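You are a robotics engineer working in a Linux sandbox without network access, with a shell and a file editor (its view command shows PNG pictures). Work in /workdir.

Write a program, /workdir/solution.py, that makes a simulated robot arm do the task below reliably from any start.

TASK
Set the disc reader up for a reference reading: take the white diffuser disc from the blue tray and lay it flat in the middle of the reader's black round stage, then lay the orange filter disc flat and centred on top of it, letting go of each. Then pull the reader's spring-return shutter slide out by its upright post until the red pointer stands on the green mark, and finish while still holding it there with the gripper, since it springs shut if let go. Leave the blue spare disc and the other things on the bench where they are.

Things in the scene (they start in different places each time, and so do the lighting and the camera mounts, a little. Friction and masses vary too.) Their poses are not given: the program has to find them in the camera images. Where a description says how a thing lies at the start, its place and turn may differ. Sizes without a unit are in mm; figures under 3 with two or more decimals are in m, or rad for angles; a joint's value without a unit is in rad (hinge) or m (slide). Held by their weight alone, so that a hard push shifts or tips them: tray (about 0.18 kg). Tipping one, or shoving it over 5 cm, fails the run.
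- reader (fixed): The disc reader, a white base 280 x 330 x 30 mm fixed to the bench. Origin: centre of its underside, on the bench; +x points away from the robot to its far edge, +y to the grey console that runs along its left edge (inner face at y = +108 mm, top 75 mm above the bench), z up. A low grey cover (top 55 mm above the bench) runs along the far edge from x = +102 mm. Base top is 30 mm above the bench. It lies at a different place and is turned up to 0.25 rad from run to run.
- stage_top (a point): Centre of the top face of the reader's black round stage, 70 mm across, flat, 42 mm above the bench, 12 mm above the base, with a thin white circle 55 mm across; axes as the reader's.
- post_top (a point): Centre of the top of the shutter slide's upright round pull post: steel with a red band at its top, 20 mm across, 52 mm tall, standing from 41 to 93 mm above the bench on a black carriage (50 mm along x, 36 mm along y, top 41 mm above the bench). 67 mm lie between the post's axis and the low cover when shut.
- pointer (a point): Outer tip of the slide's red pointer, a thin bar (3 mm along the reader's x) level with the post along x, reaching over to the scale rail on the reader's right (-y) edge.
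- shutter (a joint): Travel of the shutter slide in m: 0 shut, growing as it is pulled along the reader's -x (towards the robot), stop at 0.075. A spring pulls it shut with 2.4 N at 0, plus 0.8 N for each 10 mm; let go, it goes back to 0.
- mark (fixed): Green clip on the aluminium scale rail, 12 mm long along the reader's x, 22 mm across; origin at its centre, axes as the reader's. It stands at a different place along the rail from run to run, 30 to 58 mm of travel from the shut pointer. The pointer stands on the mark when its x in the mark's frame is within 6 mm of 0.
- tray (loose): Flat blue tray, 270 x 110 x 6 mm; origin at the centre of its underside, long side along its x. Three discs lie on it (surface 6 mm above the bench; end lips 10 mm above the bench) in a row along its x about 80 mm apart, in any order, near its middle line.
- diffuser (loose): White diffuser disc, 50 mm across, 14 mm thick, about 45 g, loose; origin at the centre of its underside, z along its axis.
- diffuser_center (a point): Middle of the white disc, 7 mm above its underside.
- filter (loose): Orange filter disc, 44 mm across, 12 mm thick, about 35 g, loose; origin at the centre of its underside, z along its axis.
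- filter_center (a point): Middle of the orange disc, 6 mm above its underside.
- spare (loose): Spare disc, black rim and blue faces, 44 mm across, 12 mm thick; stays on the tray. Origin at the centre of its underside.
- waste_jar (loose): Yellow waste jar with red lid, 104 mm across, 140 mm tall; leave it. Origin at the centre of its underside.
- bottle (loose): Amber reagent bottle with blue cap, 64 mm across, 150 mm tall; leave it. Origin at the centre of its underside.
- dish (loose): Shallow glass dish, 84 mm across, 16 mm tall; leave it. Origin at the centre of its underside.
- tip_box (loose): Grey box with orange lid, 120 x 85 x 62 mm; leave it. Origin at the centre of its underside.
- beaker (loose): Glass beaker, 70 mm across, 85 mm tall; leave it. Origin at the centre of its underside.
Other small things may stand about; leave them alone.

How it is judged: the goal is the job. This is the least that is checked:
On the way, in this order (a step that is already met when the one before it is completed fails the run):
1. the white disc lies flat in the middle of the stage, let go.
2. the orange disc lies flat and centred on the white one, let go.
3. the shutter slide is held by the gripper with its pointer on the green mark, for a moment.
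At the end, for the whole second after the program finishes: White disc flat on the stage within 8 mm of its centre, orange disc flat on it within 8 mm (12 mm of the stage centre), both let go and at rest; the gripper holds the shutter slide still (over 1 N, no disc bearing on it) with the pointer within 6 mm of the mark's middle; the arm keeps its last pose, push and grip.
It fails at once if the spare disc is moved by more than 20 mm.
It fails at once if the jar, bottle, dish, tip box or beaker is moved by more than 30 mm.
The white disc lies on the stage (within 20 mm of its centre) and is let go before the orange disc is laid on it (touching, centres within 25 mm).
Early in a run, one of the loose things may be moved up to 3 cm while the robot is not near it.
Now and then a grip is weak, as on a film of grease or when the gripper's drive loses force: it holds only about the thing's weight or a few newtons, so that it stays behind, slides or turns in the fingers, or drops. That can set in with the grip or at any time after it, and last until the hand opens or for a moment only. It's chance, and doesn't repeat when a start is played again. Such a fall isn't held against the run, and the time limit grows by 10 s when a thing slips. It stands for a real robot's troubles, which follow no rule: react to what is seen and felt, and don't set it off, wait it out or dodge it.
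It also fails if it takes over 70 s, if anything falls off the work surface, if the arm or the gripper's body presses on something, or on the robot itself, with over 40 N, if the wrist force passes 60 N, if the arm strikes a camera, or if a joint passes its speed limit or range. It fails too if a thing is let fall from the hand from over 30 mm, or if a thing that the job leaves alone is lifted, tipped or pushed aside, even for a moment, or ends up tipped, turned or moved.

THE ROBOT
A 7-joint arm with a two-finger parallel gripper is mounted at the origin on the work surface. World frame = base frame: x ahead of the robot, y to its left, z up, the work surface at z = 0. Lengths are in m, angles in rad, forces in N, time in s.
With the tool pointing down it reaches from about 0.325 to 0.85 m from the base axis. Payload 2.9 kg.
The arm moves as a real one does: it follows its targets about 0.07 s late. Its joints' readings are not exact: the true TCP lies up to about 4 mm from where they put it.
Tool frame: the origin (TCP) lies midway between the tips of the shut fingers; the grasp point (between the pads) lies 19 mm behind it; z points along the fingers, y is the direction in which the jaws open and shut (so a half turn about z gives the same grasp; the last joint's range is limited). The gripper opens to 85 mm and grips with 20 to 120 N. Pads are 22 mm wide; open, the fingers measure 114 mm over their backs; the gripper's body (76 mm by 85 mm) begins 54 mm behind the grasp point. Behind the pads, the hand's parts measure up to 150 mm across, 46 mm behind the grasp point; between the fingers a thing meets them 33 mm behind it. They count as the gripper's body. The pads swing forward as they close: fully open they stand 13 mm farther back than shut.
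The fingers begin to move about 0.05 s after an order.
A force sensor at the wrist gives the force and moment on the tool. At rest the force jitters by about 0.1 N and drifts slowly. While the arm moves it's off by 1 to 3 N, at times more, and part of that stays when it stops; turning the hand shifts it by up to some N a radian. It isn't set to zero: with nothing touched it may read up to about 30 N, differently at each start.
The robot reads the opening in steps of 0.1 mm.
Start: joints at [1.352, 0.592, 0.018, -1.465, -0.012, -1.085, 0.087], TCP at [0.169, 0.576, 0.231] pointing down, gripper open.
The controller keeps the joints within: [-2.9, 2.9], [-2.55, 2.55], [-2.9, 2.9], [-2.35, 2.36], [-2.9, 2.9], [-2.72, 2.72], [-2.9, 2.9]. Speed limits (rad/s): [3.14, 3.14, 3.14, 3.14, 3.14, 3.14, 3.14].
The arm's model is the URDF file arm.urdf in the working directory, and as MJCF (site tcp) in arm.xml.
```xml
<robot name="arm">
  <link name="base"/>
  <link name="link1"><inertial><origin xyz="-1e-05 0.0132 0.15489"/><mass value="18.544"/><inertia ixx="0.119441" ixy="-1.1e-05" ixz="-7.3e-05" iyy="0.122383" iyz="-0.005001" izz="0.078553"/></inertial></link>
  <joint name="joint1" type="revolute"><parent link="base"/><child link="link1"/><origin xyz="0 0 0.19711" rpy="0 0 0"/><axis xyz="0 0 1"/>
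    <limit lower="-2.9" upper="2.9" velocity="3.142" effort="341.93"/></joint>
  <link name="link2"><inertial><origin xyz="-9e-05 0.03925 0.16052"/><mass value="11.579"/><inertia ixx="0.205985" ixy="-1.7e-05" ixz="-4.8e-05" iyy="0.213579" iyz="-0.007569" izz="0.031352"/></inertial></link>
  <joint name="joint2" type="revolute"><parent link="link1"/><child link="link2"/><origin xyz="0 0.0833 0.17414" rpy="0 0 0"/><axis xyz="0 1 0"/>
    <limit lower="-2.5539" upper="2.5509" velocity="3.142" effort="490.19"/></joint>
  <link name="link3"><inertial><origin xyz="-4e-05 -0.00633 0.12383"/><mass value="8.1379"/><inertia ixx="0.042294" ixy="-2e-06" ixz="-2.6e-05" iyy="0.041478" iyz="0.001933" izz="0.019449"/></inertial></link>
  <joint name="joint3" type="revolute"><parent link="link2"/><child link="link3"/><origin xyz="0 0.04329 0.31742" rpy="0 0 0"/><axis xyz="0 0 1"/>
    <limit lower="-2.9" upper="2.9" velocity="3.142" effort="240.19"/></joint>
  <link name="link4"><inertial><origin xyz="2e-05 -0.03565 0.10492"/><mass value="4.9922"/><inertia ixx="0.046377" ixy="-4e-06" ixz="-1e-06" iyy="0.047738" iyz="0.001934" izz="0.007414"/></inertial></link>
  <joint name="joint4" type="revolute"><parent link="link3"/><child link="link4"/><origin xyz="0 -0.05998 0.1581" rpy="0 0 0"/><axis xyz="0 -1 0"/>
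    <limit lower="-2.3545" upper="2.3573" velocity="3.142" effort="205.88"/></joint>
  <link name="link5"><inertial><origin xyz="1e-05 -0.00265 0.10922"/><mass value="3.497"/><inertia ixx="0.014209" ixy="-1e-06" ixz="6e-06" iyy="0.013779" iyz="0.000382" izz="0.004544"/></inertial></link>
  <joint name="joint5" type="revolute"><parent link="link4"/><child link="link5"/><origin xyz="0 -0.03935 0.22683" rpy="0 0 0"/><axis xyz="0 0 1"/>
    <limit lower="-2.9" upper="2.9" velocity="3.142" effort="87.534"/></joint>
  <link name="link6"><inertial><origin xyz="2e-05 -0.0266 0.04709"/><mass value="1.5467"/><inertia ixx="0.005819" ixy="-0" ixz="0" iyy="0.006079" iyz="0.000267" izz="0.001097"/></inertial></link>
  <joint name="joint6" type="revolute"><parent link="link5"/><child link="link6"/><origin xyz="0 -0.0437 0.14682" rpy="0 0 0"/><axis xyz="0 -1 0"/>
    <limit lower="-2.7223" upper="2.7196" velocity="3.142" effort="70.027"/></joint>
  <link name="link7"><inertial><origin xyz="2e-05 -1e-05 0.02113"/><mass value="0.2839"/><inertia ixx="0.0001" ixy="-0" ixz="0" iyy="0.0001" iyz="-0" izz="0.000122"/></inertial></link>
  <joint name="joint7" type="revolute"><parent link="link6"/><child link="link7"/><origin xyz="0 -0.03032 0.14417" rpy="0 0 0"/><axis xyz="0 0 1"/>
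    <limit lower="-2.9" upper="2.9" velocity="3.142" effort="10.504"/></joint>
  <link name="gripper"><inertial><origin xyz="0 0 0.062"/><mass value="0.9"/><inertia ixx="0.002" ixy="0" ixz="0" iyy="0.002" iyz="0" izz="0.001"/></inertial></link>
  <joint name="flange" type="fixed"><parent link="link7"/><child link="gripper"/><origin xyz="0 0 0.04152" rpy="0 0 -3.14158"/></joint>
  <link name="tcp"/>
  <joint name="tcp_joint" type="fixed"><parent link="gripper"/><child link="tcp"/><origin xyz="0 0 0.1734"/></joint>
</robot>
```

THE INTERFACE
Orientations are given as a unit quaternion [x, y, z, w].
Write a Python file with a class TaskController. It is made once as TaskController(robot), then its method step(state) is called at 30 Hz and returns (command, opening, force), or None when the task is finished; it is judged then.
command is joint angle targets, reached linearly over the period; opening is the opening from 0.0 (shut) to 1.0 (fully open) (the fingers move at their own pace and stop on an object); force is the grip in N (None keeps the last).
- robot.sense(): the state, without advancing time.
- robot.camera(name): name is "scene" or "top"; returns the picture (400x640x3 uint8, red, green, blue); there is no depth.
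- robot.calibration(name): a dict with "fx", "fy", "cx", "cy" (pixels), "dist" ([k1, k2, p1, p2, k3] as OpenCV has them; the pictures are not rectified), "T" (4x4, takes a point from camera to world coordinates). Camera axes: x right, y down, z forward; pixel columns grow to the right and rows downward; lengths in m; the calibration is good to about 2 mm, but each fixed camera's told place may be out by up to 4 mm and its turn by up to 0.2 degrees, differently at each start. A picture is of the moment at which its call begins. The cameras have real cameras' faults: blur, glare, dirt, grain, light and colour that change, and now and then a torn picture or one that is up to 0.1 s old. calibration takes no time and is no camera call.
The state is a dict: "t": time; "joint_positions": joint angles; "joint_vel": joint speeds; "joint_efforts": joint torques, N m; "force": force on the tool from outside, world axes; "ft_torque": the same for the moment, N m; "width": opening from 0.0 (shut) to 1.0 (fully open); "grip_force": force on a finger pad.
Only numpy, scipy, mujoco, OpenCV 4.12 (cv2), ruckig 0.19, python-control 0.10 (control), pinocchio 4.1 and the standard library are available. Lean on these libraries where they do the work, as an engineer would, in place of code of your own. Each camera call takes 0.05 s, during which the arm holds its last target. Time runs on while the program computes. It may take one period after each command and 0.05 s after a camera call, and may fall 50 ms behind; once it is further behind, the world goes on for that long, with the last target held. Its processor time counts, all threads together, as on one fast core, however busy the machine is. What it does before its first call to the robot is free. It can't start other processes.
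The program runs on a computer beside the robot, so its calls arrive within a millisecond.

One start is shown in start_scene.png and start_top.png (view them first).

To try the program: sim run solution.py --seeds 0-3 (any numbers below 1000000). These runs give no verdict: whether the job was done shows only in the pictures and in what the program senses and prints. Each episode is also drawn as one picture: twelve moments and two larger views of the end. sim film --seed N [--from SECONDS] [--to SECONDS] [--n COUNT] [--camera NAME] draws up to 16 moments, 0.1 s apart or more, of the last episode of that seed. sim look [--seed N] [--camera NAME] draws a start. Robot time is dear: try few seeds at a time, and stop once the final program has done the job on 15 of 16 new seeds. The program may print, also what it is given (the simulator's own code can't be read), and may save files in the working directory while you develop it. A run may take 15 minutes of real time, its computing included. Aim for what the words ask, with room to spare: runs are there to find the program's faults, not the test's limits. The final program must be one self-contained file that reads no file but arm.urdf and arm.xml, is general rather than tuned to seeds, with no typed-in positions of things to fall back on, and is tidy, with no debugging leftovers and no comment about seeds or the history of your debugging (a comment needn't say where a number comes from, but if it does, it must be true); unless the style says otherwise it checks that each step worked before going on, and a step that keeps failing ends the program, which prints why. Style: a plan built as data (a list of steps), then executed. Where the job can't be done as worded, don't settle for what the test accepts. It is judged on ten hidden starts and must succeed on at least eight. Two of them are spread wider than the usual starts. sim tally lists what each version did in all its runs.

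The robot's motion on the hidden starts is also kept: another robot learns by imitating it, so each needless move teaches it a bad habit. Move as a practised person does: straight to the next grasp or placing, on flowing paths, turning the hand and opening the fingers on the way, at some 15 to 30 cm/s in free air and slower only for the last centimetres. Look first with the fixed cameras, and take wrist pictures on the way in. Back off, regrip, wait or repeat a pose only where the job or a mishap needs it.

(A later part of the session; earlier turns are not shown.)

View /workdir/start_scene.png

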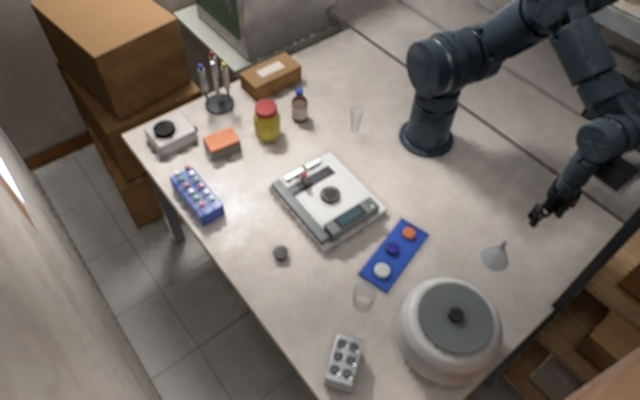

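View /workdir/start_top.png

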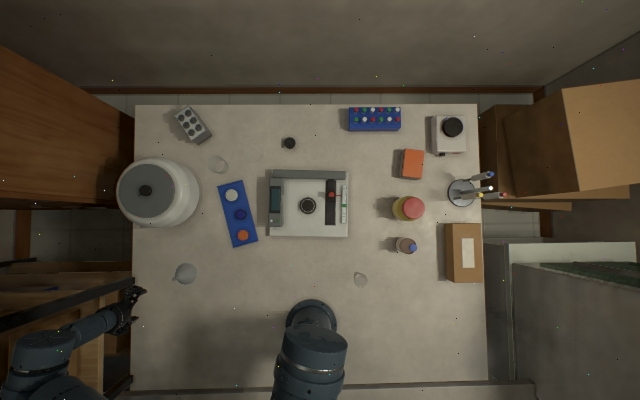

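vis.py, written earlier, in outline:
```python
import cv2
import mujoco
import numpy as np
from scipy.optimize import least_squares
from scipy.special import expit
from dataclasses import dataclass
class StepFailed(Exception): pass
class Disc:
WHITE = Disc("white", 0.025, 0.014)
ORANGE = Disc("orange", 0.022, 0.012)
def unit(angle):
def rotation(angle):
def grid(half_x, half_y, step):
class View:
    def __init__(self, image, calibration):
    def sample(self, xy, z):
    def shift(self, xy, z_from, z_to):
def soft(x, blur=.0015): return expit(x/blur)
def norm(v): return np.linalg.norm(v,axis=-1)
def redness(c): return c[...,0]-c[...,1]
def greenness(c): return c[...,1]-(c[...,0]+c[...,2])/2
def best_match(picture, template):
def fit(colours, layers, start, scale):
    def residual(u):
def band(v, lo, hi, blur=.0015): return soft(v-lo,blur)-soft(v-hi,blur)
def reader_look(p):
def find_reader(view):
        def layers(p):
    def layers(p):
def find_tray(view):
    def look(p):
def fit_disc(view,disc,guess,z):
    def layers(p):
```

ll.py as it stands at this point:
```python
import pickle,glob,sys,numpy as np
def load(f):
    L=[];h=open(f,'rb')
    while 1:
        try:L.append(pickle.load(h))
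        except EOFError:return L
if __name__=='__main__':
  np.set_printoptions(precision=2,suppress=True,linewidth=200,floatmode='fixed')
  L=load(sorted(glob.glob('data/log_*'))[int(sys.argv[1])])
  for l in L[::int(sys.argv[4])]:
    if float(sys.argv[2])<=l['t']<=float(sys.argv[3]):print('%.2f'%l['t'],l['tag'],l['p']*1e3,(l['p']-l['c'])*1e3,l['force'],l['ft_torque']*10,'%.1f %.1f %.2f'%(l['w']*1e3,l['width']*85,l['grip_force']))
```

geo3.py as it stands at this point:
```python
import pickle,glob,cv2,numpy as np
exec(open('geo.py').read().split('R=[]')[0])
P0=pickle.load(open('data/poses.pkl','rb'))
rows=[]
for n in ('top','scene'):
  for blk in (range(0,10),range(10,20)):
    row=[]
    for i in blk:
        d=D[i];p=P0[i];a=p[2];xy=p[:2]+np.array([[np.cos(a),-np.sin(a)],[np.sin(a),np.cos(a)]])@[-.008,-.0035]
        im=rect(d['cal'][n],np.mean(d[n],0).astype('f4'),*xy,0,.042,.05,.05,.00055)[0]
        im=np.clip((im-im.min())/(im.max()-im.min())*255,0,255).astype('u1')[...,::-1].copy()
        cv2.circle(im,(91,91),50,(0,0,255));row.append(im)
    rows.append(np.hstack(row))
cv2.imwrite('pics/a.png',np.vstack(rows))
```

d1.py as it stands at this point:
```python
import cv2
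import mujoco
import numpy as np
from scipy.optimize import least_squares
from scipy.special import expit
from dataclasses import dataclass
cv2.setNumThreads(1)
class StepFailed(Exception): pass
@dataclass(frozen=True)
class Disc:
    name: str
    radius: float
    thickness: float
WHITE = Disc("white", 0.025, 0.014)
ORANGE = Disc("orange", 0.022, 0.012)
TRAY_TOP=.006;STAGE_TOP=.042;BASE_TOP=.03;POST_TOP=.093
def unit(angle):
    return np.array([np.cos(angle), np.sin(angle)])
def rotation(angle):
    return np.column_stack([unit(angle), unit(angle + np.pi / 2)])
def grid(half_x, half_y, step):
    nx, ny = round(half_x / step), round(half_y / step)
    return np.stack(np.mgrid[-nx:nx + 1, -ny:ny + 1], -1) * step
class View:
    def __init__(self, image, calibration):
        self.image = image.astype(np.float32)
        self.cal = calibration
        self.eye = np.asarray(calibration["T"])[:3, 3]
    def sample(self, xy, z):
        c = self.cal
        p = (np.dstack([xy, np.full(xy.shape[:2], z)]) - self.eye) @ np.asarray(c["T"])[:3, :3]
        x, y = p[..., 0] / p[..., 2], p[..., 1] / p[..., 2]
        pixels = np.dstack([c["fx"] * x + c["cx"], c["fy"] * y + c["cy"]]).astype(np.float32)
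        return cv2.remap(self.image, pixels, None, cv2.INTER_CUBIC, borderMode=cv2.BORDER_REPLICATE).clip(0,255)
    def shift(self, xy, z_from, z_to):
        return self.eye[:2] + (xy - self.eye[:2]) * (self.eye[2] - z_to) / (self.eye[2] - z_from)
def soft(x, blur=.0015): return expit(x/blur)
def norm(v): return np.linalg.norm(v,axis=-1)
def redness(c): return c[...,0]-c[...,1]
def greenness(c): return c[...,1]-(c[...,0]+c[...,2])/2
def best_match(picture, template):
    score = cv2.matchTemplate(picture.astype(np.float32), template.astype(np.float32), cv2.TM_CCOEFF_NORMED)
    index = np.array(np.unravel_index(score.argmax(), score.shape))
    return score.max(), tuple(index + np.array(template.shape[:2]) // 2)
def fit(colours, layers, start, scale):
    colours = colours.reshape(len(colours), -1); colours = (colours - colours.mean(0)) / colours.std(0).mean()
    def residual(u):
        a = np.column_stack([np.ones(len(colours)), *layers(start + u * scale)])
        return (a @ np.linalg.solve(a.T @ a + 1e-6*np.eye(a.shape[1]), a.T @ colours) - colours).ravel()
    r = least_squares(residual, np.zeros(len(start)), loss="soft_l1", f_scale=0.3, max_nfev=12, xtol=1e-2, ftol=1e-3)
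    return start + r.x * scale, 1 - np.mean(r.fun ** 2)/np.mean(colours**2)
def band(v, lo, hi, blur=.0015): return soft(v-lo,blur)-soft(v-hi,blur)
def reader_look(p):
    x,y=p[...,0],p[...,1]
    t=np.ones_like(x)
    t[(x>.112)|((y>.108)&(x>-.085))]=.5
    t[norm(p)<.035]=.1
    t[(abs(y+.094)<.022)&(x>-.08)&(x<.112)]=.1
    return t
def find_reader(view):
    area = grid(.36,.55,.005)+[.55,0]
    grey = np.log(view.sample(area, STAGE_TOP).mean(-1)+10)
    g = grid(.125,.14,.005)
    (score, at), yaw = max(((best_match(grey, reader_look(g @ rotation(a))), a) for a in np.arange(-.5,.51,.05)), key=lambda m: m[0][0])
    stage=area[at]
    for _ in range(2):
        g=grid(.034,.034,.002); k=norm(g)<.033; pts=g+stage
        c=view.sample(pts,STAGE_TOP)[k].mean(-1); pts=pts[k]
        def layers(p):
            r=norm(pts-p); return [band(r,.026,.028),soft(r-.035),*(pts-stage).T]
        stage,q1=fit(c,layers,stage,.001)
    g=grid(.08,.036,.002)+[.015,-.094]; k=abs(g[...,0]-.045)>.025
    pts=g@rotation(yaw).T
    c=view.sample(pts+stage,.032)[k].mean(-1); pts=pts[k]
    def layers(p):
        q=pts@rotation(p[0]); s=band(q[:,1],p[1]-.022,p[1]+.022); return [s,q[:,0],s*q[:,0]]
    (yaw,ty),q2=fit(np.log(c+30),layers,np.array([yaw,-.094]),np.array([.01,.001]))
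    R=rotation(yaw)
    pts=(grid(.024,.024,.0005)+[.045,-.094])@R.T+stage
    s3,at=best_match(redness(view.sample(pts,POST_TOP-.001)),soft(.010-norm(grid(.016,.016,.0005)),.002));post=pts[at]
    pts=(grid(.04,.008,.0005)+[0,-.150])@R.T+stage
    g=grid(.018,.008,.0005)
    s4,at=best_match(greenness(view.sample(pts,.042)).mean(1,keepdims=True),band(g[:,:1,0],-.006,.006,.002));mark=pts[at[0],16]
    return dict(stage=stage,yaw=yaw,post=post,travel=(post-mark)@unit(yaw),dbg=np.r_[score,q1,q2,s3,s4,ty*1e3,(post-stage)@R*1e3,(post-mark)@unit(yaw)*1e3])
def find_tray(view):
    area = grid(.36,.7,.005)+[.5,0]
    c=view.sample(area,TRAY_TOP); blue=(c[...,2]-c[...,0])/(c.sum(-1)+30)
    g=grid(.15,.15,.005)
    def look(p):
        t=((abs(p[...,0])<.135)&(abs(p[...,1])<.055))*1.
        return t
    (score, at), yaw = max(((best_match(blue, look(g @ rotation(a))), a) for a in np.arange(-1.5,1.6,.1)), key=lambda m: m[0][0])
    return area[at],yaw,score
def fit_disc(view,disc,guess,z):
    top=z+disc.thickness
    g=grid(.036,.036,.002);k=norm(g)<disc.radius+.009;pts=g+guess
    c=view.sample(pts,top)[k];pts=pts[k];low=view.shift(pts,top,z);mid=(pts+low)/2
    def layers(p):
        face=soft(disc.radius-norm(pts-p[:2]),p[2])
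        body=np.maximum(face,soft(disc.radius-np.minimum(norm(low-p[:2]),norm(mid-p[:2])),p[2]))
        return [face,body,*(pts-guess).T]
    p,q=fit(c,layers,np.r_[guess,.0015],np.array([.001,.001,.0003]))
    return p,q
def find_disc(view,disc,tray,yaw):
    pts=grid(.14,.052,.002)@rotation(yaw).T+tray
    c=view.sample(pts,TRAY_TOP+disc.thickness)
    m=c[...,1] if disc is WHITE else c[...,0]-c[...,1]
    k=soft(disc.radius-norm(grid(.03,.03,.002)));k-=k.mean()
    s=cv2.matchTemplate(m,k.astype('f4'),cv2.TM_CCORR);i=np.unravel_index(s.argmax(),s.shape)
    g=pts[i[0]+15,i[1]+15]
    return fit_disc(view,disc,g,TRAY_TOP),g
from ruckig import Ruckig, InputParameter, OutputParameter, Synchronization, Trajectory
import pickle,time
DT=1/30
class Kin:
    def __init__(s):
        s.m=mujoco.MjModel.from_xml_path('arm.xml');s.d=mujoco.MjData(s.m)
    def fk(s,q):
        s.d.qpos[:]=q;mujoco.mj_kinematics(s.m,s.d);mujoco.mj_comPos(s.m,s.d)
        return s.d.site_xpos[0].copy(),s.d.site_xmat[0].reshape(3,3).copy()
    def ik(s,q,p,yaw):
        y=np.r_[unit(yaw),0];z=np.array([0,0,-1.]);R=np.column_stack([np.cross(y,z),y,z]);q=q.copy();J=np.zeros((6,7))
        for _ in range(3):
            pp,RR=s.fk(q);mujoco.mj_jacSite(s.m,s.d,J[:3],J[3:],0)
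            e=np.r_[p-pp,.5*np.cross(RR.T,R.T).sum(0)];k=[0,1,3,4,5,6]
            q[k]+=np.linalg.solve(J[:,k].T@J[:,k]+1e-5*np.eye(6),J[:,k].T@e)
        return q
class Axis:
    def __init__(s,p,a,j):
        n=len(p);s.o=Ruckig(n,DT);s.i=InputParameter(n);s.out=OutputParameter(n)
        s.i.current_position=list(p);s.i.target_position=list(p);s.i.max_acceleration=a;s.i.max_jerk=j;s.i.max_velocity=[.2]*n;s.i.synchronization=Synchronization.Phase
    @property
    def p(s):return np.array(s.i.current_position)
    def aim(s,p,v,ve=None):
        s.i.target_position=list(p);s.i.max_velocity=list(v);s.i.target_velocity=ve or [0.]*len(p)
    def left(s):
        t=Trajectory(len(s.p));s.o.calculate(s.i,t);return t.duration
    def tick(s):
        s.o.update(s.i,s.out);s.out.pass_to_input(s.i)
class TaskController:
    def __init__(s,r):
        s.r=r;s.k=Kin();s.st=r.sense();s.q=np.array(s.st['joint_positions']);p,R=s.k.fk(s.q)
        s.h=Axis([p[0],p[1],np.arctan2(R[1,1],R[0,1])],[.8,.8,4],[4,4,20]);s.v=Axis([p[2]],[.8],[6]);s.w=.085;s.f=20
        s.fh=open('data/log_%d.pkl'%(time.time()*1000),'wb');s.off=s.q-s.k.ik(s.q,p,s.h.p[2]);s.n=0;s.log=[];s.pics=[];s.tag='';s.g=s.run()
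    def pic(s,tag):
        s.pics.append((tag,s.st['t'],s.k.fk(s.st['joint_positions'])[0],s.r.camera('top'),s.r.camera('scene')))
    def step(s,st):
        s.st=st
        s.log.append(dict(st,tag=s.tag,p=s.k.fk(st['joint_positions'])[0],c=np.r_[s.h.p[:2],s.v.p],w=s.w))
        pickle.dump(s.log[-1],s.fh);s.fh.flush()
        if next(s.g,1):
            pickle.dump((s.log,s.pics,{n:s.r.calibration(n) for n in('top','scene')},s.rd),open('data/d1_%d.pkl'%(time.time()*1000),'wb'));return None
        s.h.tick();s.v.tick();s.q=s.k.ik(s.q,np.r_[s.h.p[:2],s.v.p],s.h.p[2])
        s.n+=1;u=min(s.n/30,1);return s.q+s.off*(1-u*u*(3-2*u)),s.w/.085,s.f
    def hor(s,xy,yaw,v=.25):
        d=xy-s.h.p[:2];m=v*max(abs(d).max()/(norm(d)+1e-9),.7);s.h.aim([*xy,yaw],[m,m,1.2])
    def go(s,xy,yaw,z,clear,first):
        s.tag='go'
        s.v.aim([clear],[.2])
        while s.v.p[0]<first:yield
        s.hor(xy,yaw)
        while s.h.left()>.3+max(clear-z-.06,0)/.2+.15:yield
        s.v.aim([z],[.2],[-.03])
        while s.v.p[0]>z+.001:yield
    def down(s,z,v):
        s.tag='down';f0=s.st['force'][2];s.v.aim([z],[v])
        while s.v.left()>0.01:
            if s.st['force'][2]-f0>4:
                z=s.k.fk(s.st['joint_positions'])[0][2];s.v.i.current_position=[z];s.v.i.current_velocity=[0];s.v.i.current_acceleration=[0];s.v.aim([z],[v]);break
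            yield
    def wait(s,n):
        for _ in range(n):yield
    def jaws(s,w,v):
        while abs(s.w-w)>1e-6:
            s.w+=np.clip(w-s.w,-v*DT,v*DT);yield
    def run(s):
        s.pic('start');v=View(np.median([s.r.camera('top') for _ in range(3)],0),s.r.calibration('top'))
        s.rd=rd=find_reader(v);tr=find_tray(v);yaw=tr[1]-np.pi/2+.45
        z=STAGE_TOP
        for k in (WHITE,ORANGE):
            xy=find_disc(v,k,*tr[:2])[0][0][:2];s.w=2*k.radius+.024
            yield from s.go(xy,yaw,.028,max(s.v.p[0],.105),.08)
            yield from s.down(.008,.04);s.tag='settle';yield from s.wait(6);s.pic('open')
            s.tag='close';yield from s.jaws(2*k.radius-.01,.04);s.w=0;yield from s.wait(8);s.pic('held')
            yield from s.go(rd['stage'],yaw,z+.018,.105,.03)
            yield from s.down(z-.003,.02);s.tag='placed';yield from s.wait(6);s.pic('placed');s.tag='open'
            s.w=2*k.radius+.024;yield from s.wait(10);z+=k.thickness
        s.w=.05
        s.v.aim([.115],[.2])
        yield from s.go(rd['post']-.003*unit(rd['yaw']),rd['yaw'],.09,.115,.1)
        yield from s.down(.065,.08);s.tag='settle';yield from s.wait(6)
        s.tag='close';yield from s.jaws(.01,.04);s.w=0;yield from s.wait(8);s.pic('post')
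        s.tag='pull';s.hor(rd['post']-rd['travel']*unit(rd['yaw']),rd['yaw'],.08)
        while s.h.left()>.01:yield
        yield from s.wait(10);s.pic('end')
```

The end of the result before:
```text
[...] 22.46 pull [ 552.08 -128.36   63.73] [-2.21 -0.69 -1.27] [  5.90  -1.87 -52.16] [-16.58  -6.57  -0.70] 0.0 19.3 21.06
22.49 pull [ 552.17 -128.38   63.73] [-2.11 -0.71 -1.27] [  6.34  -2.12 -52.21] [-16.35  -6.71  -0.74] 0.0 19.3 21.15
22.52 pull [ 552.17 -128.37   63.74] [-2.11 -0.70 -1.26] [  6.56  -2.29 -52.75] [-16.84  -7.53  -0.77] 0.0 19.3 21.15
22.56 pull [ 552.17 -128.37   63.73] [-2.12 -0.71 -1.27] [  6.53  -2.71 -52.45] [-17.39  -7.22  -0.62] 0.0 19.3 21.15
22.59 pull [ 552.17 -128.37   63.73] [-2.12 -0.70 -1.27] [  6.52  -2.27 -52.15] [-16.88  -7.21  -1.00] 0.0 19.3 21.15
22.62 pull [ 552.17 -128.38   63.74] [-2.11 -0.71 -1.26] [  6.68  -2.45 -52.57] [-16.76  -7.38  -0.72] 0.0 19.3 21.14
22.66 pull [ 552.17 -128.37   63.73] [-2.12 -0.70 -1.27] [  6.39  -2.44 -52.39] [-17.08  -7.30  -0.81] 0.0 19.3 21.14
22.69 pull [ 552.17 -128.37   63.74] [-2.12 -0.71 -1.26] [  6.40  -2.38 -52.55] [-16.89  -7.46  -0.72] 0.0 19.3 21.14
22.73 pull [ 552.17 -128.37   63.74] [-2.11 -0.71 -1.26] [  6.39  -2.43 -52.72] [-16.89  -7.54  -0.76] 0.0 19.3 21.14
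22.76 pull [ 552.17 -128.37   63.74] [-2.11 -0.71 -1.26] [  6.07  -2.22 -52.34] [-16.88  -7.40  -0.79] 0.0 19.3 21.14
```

```bash
cd /workdir; cat > lp.py <<'E'
from vis import *
import pickle,glob
L,P,C,rd=pickle.load(open(sorted(glob.glob('data/d1_*'))[-1],'rb'))
rows=[]
for j,n in((3,'top'),(4,'scene')):
    r=[]
    for p in P[1:]:
        v=View(p[j],C[n]);im=v.sample(grid(.08,.08,.0007)[::-1,::-1]+p[2][:2],p[2][2]+.012).astype('u1')[...,::-1].copy();cv2.putText(im,p[0],(2,12),0,.5,(0,0,255));r.append(im)
    rows.append(np.hstack(r))
cv2.imwrite('pics/a.png',np.vstack(rows))
E
python lp.py; python ll.py -1 11.5 13.5 1
```

View /workdir/pics/a.png

View /workdir/pics/film_24_0.png

```text
11.53 down [342.66 324.60  28.36] [1.85 0.45 5.63] [  8.01   2.11 -10.79] [-0.14 -2.31 -0.79] 68.0 68.0 0.00
11.56 down [342.93 324.76  27.17] [2.12 0.61 5.77] [  7.96   2.12 -10.12] [-0.23 -2.53 -0.59] 68.0 68.0 0.00
11.59 down [343.03 324.72  25.71] [2.22 0.57 5.64] [  8.14   2.53 -10.18] [-0.33 -2.62 -0.72] 68.0 68.0 0.00
11.62 down [342.93 324.57  24.06] [2.12 0.42 5.33] [  7.90   1.86 -10.00] [-0.42 -2.76 -0.79] 68.0 68.0 0.00
11.66 down [342.69 324.36  22.30] [1.88 0.21 4.90] [ 8.31  1.71 -9.93] [-0.20 -2.43 -0.80] 68.0 68.0 0.00
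11.69 down [342.44 324.11  20.50] [ 1.63 -0.04  4.43] [  7.86   1.56 -10.01] [-0.23 -2.43 -0.79] 68.0 68.0 0.00
11.72 down [342.21 323.82  18.70] [ 1.40 -0.33  3.97] [  8.61   1.47 -10.03] [-0.76 -2.74 -0.72] 68.0 68.0 0.00
11.76 down [341.84 323.73  16.94] [ 1.03 -0.41  3.54] [  8.24   1.61 -10.43] [-0.42 -2.45 -0.83] 68.0 68.0 0.00
11.79 down [341.51 323.81  15.27] [ 0.70 -0.34  3.20] [  8.07   2.01 -11.06] [-0.44 -2.34 -0.73] 68.0 68.0 0.00
11.82 down [341.32 323.83  13.68] [ 0.51 -0.32  2.95] [  7.67   2.08 -10.42] [-0.29 -2.36 -0.68] 68.0 68.0 0.00
11.86 down [341.25 323.74  12.17] [ 0.44 -0.41  2.67] [  7.78   1.91 -10.37] [-0.34 -2.47 -0.73] 68.0 68.0 0.00
11.89 down [341.20 323.68  10.73] [ 0.39 -0.47  2.15] [  8.81   1.37 -11.27] [-0.39 -2.65 -0.65] 68.0 68.0 0.00
11.93 down [341.08 323.64   9.37] [ 0.27 -0.51  1.24] [  8.57   1.76 -10.61] [-0.22 -2.74 -0.67] 68.0 68.0 0.00
11.96 down [340.90 323.52   8.22] [ 0.09 -0.62  0.22] [  8.92   2.14 -11.31] [-0.33 -2.60 -0.96] 68.0 68.0 0.00
11.99 down [340.70 323.31   7.44] [-0.12 -0.84 -0.56] [  8.33   2.25 -11.26] [-0.40 -2.42 -0.67] 68.0 68.0 0.00
12.03 settle [340.59 323.10   7.11] [-0.22 -1.05 -0.89] [  8.02   1.69 -11.52] [-0.64 -2.44 -0.85] 68.0 68.0 0.00
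12.06 settle [340.62 323.09   7.17] [-0.19 -1.06 -0.83] [  8.31   2.14 -11.14] [-0.58 -2.44 -0.68] 68.0 68.0 0.00
12.09 settle [340.78 323.25   7.38] [-0.03 -0.90 -0.62] [  8.72   2.21 -10.52] [-0.54 -2.47 -0.92] 68.0 68.0 0.00
12.12 settle [340.84 323.39   7.42] [ 0.03 -0.76 -0.58] [  8.58   2.16 -10.45] [-0.26 -2.57 -0.84] 68.0 68.0 0.00
12.16 settle [340.71 323.27   7.28] [-0.10 -0.87 -0.72] [  8.23   2.50 -10.98] [-0.40 -2.35 -0.81] 68.0 68.0 0.00
12.19 settle [340.62 323.09   7.19] [-0.19 -1.06 -0.81] [  8.06   1.89 -11.12] [-0.61 -2.44 -0.70] 68.0 68.0 0.00
12.32 close [340.66 323.22   7.27] [-0.15 -0.93 -0.73] [  7.89   2.42 -10.90] [-0.26 -2.50 -0.67] 66.7 68.0 0.00
12.36 close [340.70 323.16   7.25] [-0.11 -0.99 -0.75] [  8.26   2.21 -11.22] [-0.48 -2.26 -0.84] 65.3 67.1 0.00
12.39 close [340.78 323.19   7.30] [-0.03 -0.96 -0.70] [  8.26   2.35 -10.81] [-0.33 -2.65 -0.68] 64.0 65.8 0.00
12.43 close [340.77 323.23   7.32] [-0.04 -0.92 -0.68] [  8.22   2.55 -11.10] [-0.45 -2.53 -0.77] 62.7 64.5 0.00
12.46 close [340.71 323.26   7.30] [-0.10 -0.89 -0.70] [  7.79   2.48 -10.87] [-0.34 -2.27 -0.77] 61.3 63.2 0.00
12.49 close [340.70 323.23   7.27] [-0.12 -0.92 -0.73] [  8.09   2.50 -10.63] [-0.29 -2.60 -0.73] 60.0 61.8 0.00
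12.53 close [340.73 323.19   7.28] [-0.08 -0.96 -0.72] [  8.09   2.36 -10.99] [-0.47 -2.55 -0.73] 58.7 60.5 0.00
12.56 close [340.76 323.19   7.31] [-0.05 -0.96 -0.69] [  8.13   2.30 -10.82] [-0.31 -2.41 -0.85] 57.3 59.1 0.00
12.59 close [340.75 323.22   7.31] [-0.06 -0.93 -0.69] [  7.96   2.48 -10.94] [-0.22 -2.24 -0.78] 56.0 57.8 0.00
12.62 close [340.72 323.25   7.30] [-0.09 -0.90 -0.70] [  8.20   2.32 -10.83] [-0.35 -2.44 -0.80] 54.7 56.5 0.00
12.66 close [340.70 323.23   7.28] [-0.11 -0.92 -0.72] [  8.45   2.49 -10.42] [-0.31 -2.48 -0.65] 53.3 55.2 0.00
12.69 close [340.73 323.20   7.29] [-0.08 -0.95 -0.71] [  8.08   2.19 -10.95] [-0.31 -2.38 -0.68] 52.0 53.8 0.00
12.72 close [340.76 323.20   7.30] [-0.05 -0.95 -0.70] [  8.13   2.49 -10.76] [-0.34 -2.63 -0.72] 50.7 52.5 0.00
12.76 close [340.74 323.22   7.31] [-0.07 -0.92 -0.69] [  8.17   2.23 -10.57] [-0.34 -2.45 -0.77] 49.3 51.2 0.00
12.79 close [340.71 323.24   7.30] [-0.10 -0.90 -0.70] [  8.26   2.56 -10.84] [-0.25 -2.64 -0.69] 48.0 49.8 0.00
12.82 close [340.72 323.23   7.29] [-0.09 -0.92 -0.71] [  8.28   2.41 -10.91] [-0.28 -2.52 -0.60] 46.7 48.5 0.00
12.86 close [340.73 323.21   7.29] [-0.08 -0.94 -0.71] [  8.16   2.26 -11.01] [-0.35 -2.61 -0.61] 45.3 47.2 0.00
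12.89 close [340.75 323.21   7.30] [-0.07 -0.94 -0.70] [  8.16   2.22 -10.74] [-0.30 -2.49 -0.52] 44.0 45.8 0.00
12.93 close [340.73 323.22   7.30] [-0.09 -0.93 -0.70] [  8.18   2.31 -10.92] [-0.26 -2.65 -0.76] 42.7 44.5 0.00
12.96 close [340.73 323.22   7.31] [-0.08 -0.93 -0.69] [ 7.53  2.66 -2.86] [ 0.39 -0.34 -0.83] 41.3 43.3 9.01
12.99 close [340.79 323.26   7.48] [-0.02 -0.89 -0.52] [ 7.54  1.66 -8.46] [-1.30 -1.17 -0.73] 40.0 42.7 20.12
13.03 close [340.84 323.28   7.47] [ 0.03 -0.86 -0.53] [ 7.93  1.82 -5.38] [-1.01 -1.75 -0.83] 38.7 42.7 20.49
13.06 close [340.85 323.28   7.44] [ 0.03 -0.87 -0.56] [ 7.05  2.35 -3.65] [-0.52  0.29 -0.67] 37.3 42.7 20.65
13.09 close [340.85 323.28   7.47] [ 0.04 -0.87 -0.53] [ 7.69  2.52 -6.49] [-0.39 -1.43 -0.64] 36.0 42.7 20.43
13.12 close [340.84 323.29   7.46] [ 0.03 -0.86 -0.54] [ 7.75  1.98 -4.63] [-1.11 -1.14 -0.88] 34.7 42.7 20.55
13.16 close [340.84 323.28   7.46] [ 0.03 -0.87 -0.54] [ 7.28  2.35 -5.06] [-0.23 -0.43 -0.74] 34.0 42.7 20.52
13.19 close [340.84 323.29   7.46] [ 0.03 -0.86 -0.54] [ 7.73  2.41 -5.36] [-0.63 -0.91 -0.85] 0.0 42.7 20.50
13.22 close [340.84 323.30   7.46] [ 0.03 -0.85 -0.54] [ 7.50  1.92 -5.02] [-0.93 -1.17 -0.74] 0.0 42.7 20.52
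13.26 close [340.84 323.28   7.46] [ 0.03 -0.87 -0.54] [ 7.63  2.32 -5.21] [-0.41 -0.65 -0.69] 0.0 42.7 20.52
13.29 close [340.84 323.28   7.46] [ 0.03 -0.87 -0.54] [ 7.39  2.40 -5.00] [-0.67 -0.76 -0.72] 0.0 42.7 20.52
13.32 close [340.85 323.29   7.47] [ 0.04 -0.86 -0.53] [ 7.53  2.09 -5.44] [-0.67 -1.01 -0.54] 0.0 42.7 20.52
13.36 close [340.84 323.28   7.46] [ 0.03 -0.87 -0.54] [ 7.38  2.50 -5.15] [-0.53 -0.61 -0.44] 0.0 42.7 20.52
13.39 close [340.85 323.28   7.46] [ 0.04 -0.87 -0.54] [ 7.77  2.27 -4.96] [-0.41 -0.83 -0.76] 0.0 42.7 20.52
13.43 close [340.84 323.28   7.46] [ 0.03 -0.87 -0.54] [ 7.59  2.21 -5.18] [-0.68 -0.78 -0.85] 0.0 42.7 20.52
```

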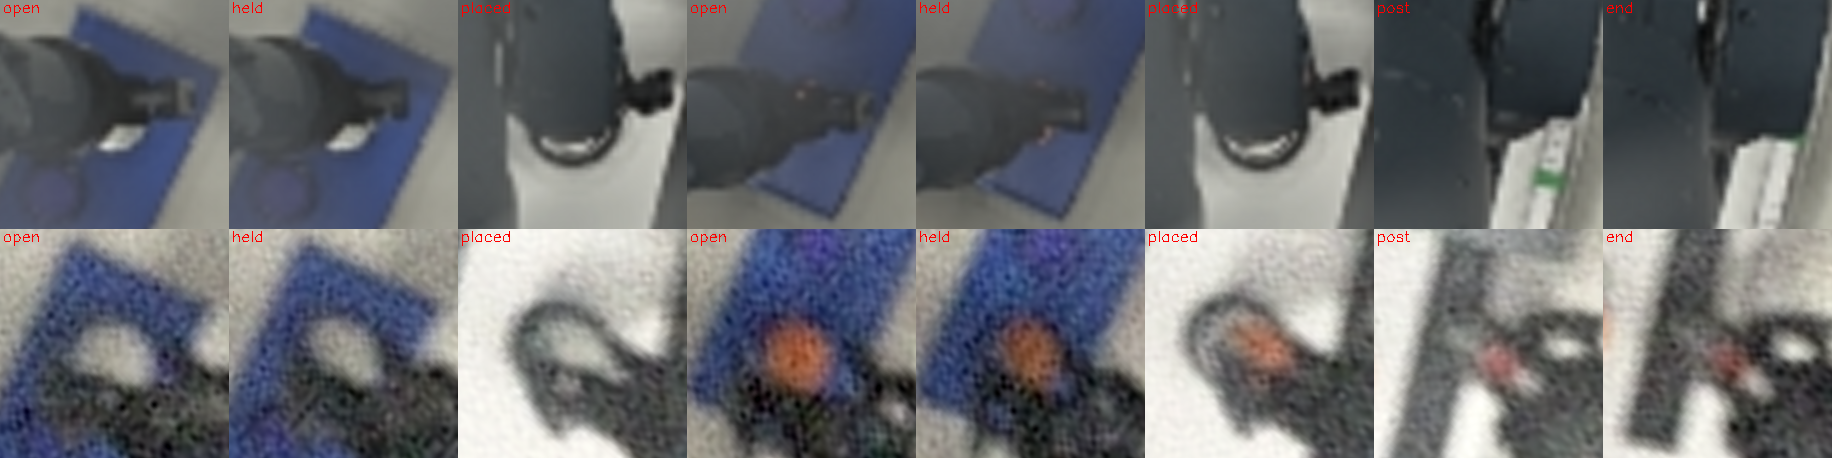

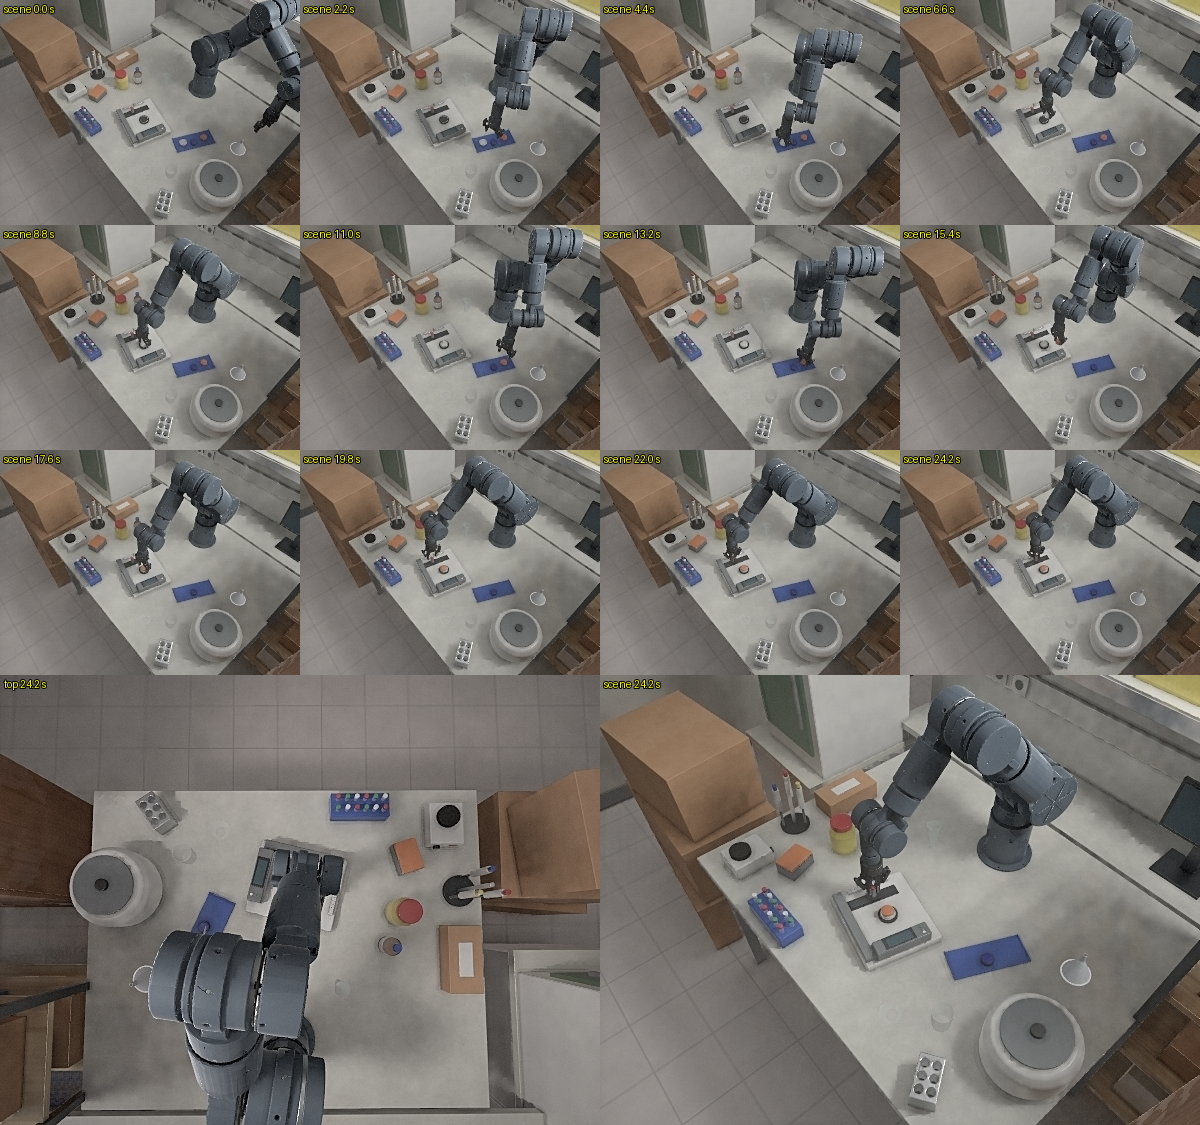

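```bash
cd /workdir; python - <<'E'
s=open('d1.py').read()
a=s.index("            yield from s.down(.008,.04)")
s=s[:a]+'''            s.w=.074;yield from s.down(.009,.04);s.tag='settle';yield from s.wait(3);s.yaw=yaw
            for i,o in enumerate([0,5,-3,2,-6]):
                xy=xy+unit(yaw)*o*1e-3;s.hor(xy,yaw,.05)
                if i:yield from s.wait(18)
                s.tag='close%d'%i;yield from s.jaws(2*k.radius-.006,.04);yield from s.wait(2);s.tag='x';s.w=.074;yield from s.wait(8)
            s.rd['jaw']=yaw
            return
'''
open('d2.py','w').write(s)
E
sim run d2.py --seeds 1-3; cat > l2.py <<'E'
import pickle,glob,numpy as np,cv2
np.set_printoptions(precision=2,suppress=True,linewidth=250,floatmode='fixed')
for f in sorted(glob.glob('data/d1_*'))[-3:]:
    L,P,C,rd=pickle.load(open(f,'rb'));y=np.r_[np.cos(rd['jaw']),np.sin(rd['jaw']),0];x=np.cross([0,0,-1],y);prev=None
    for i in range(5):
        S=[l for l in L if l['tag']=='close%d'%i and l['grip_force']<.01]
        p=S[-1]['p']@y;F=np.array([l['force']@y for l in S]);T=np.array([l['ft_torque']@x for l in S])/.18
        print('offset',None if prev is None else round((p-prev)*1e3,1),'w',S[-1]['width']*85,'fz',S[-1]['force'][2]-S[0]['force'][2]);prev=p
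        print(F-F[:8].mean());print(T-T[:8].mean())
E
python l2.py
```

```text
seed 1: ran (12.26 s, 0.11 s of it while the program computed)
  peaks (forces smoothed over 0.04 s; joint_speed as a share of its limit): {'wrist_N': 6.05, 'joint_speed': 0.15}
seed 2: ran (12.62 s, 0.07 s of it while the program computed)
  peaks (forces smoothed over 0.04 s; joint_speed as a share of its limit): {'wrist_N': 6.11, 'joint_speed': 0.15}
seed 3: ran (12.04 s, 0.06 s of it while the program computed)
  peaks (forces smoothed over 0.04 s; joint_speed as a share of its limit): {'wrist_N': 6.37, 'joint_speed': 0.18}
seed 1 drawn, picture: /workdir/pics/film_27_1.png
seed 2 drawn, picture: /workdir/pics/film_27_2.png
seed 3 drawn, picture: /workdir/pics/film_27_3.png
3 run
offset None w 50.42470725995316 fz -0.41777087579318284
[-0.32  0.06  0.19  0.45  0.28 -0.08 -0.44 -0.15  0.17  0.23  0.37  0.40  0.26  0.37  0.05  0.29  0.26  0.31]
[-0.06 -0.01 -0.06  0.12  0.04 -0.11  0.06  0.01  0.13  0.28  0.09  0.27  0.09  0.17  0.06  0.14  0.09  0.24]
offset 4.8 w 50.42470725995316 fz -0.3850803957529032
[-0.14 -0.11 -0.15 -0.10  0.02  0.12  0.25  0.12  0.03  0.09  0.18  0.24  0.09 -0.22 -0.27 -0.22  0.00 -0.25 -0.20]
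[-0.02  0.05 -0.05 -0.01  0.00  0.08 -0.07  0.01  0.06 -0.03 -0.01 -0.04  0.03 -0.15 -0.05 -0.09 -0.11 -0.14 -0.14]
offset -2.5 w 50.42470725995316 fz 0.40905789815226834
[-0.11  0.22  0.15  0.01 -0.27 -0.02 -0.14  0.17 -0.19  0.13 -0.05 -0.76  0.09 -0.32 -0.47 -0.10  0.18  0.14]
[-0.02  0.04 -0.03  0.03 -0.00 -0.05  0.05 -0.01 -0.05  0.02 -0.01  0.07 -0.02 -0.11 -0.00  0.03  0.13  0.03]
offset 1.9 w 50.42470725995316 fz -0.07532493109867744
[-0.27  0.12  0.14 -0.13 -0.08 -0.07  0.09  0.20  0.10 -0.09 -0.22  0.03 -0.16  0.19 -0.09 -0.08 -0.49 -0.26 -0.56]
[-0.09 -0.00  0.07  0.01  0.08 -0.05 -0.08  0.07  0.05  0.07 -0.04  0.02  0.09  0.00  0.05  0.01 -0.08 -0.05 -0.17]
offset -6.9 w 50.42470725995316 fz -0.3184757435300689
[ 0.20 -0.22  0.02 -0.03  0.05 -0.00  0.02 -0.04  0.31  0.26  0.39  0.49  0.41  0.21  0.32  0.21  0.18  0.27]
[-0.05 -0.12 -0.03  0.05  0.02  0.09 -0.04  0.09  0.02  0.11  0.14  0.08  0.19  0.09  0.12  0.10  0.12  0.09]
offset None w 50.42470725995316 fz -0.6357416870748813
[ 0.06 -0.37  0.18  0.10  0.01  0.10  0.06 -0.13  0.03 -0.68 -0.26  0.02 -0.20 -0.08  0.16  0.11 -0.05 -0.49]
[ 0.06 -0.08  0.01  0.07 -0.06 -0.07  0.05  0.02  0.14  0.06 -0.08 -0.06  0.03  0.13  0.03  0.02 -0.05 -0.18]
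offset 4.9 w 50.42470725995316 fz -0.2214400192811825
[-0.12  0.20 -0.14 -0.01 -0.10  0.08  0.00  0.07 -0.17 -0.17 -0.29 -0.01 -0.22 -0.25 -0.19  0.21  0.14 -0.10  0.00]
[-0.08 -0.05  0.05  0.05  0.09 -0.07  0.00  0.01  0.03 -0.05 -0.05  0.06 -0.05 -0.07 -0.09 -0.00 -0.03 -0.10 -0.08]
offset -2.5 w 50.42470725995316 fz 0.4307148607272868
[ 0.05 -0.04  0.18 -0.00 -0.23 -0.04  0.15 -0.07 -0.13  0.00  0.03 -0.15 -0.10 -0.01 -0.04 -0.22  0.27 -0.07]
[ 0.05  0.07 -0.00  0.06  0.01 -0.09 -0.05 -0.05 -0.06  0.06  0.02  0.10 -0.04  0.01  0.12  0.04  0.22  0.03]
offset 2.2 w 50.42470725995316 fz 0.016681459362933304
[-0.23  0.11 -0.18  0.02 -0.15 -0.21  0.34  0.31 -0.01 -0.36 -0.14  0.12 -0.04  0.34 -0.17  0.11  0.04  0.06 -0.01]
[ 0.01  0.01  0.05 -0.04 -0.06 -0.02  0.02  0.05  0.13  0.12 -0.01 -0.06  0.07  0.03 -0.02  0.06 -0.18 -0.05 -0.05]
offset -6.4 w 50.42470725995316 fz -0.06647411498217487
[ 0.37  0.07  0.33 -0.35 -0.17 -0.02 -0.14 -0.09 -0.01 -0.26  0.07 -0.11 -0.13 -0.09 -0.16  0.26 -0.04  0.90  0.27]
[ 0.04  0.05  0.17 -0.13 -0.06  0.03 -0.00 -0.10  0.05  0.03 -0.07  0.19  0.17  0.14  0.12  0.16  0.03  0.30  0.05]
offset None w 50.42470725995316 fz -0.1573209694986346
[-0.12 -0.34 -0.21  0.11  0.06 -0.08  0.23  0.35  0.25  0.13 -0.50 -0.33  0.05 -0.23 -0.40 -0.42 -0.13  0.31]
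[-0.04  0.02 -0.04  0.03 -0.01  0.00  0.03  0.00  0.05  0.02  0.05 -0.15  0.08  0.08 -0.08  0.04  0.03  0.11]
offset 5.0 w 50.42470725995316 fz 0.23518846690920192
[ 0.30  0.11  0.02 -0.15  0.12 -0.23 -0.16 -0.01 -0.21  0.08 -0.53  0.02 -0.14 -0.56 -0.04 -0.26 -0.01]
[ 0.05  0.03  0.01 -0.04  0.01  0.01 -0.00 -0.06  0.00 -0.05  0.01 -0.00 -0.17 -0.20 -0.19 -0.07 -0.19]
offset -2.2 w 50.42470725995316 fz -0.3330532955581713
[ 0.44  0.26 -0.25 -0.38  0.07 -0.05  0.11 -0.21  0.02 -0.19  0.01 -0.19  0.04 -0.07  0.12 -0.17 -0.03  0.17  0.12]
[ 0.23  0.10 -0.12 -0.20 -0.01 -0.07  0.01  0.07 -0.10  0.06  0.04  0.03  0.07 -0.11 -0.03  0.06  0.12  0.23  0.24]
offset 2.4 w 50.42470725995316 fz -0.023776590620615323
[ 0.01 -0.11  0.18  0.02  0.03  0.05  0.03 -0.21  0.24  0.09  0.26 -0.13 -0.20  0.14  0.05 -0.34 -0.06]
[ 0.14 -0.02 -0.01  0.06  0.01 -0.05  0.06 -0.19  0.05  0.12  0.13 -0.06 -0.01  0.11  0.13  0.11 -0.00]
offset -7.0 w 50.42470725995316 fz 0.07855102352052157
[ 0.47 -0.08 -0.01  0.02 -0.43 -0.12 -0.02  0.17 -0.12 -0.12  0.39  0.38  0.29  0.04  0.14  0.18  0.54  0.47]
[ 0.04 -0.03 -0.03 -0.01  0.03 -0.01  0.04 -0.05 -0.05  0.03  0.20  0.11  0.16  0.20  0.15  0.17  0.13  0.16]
```

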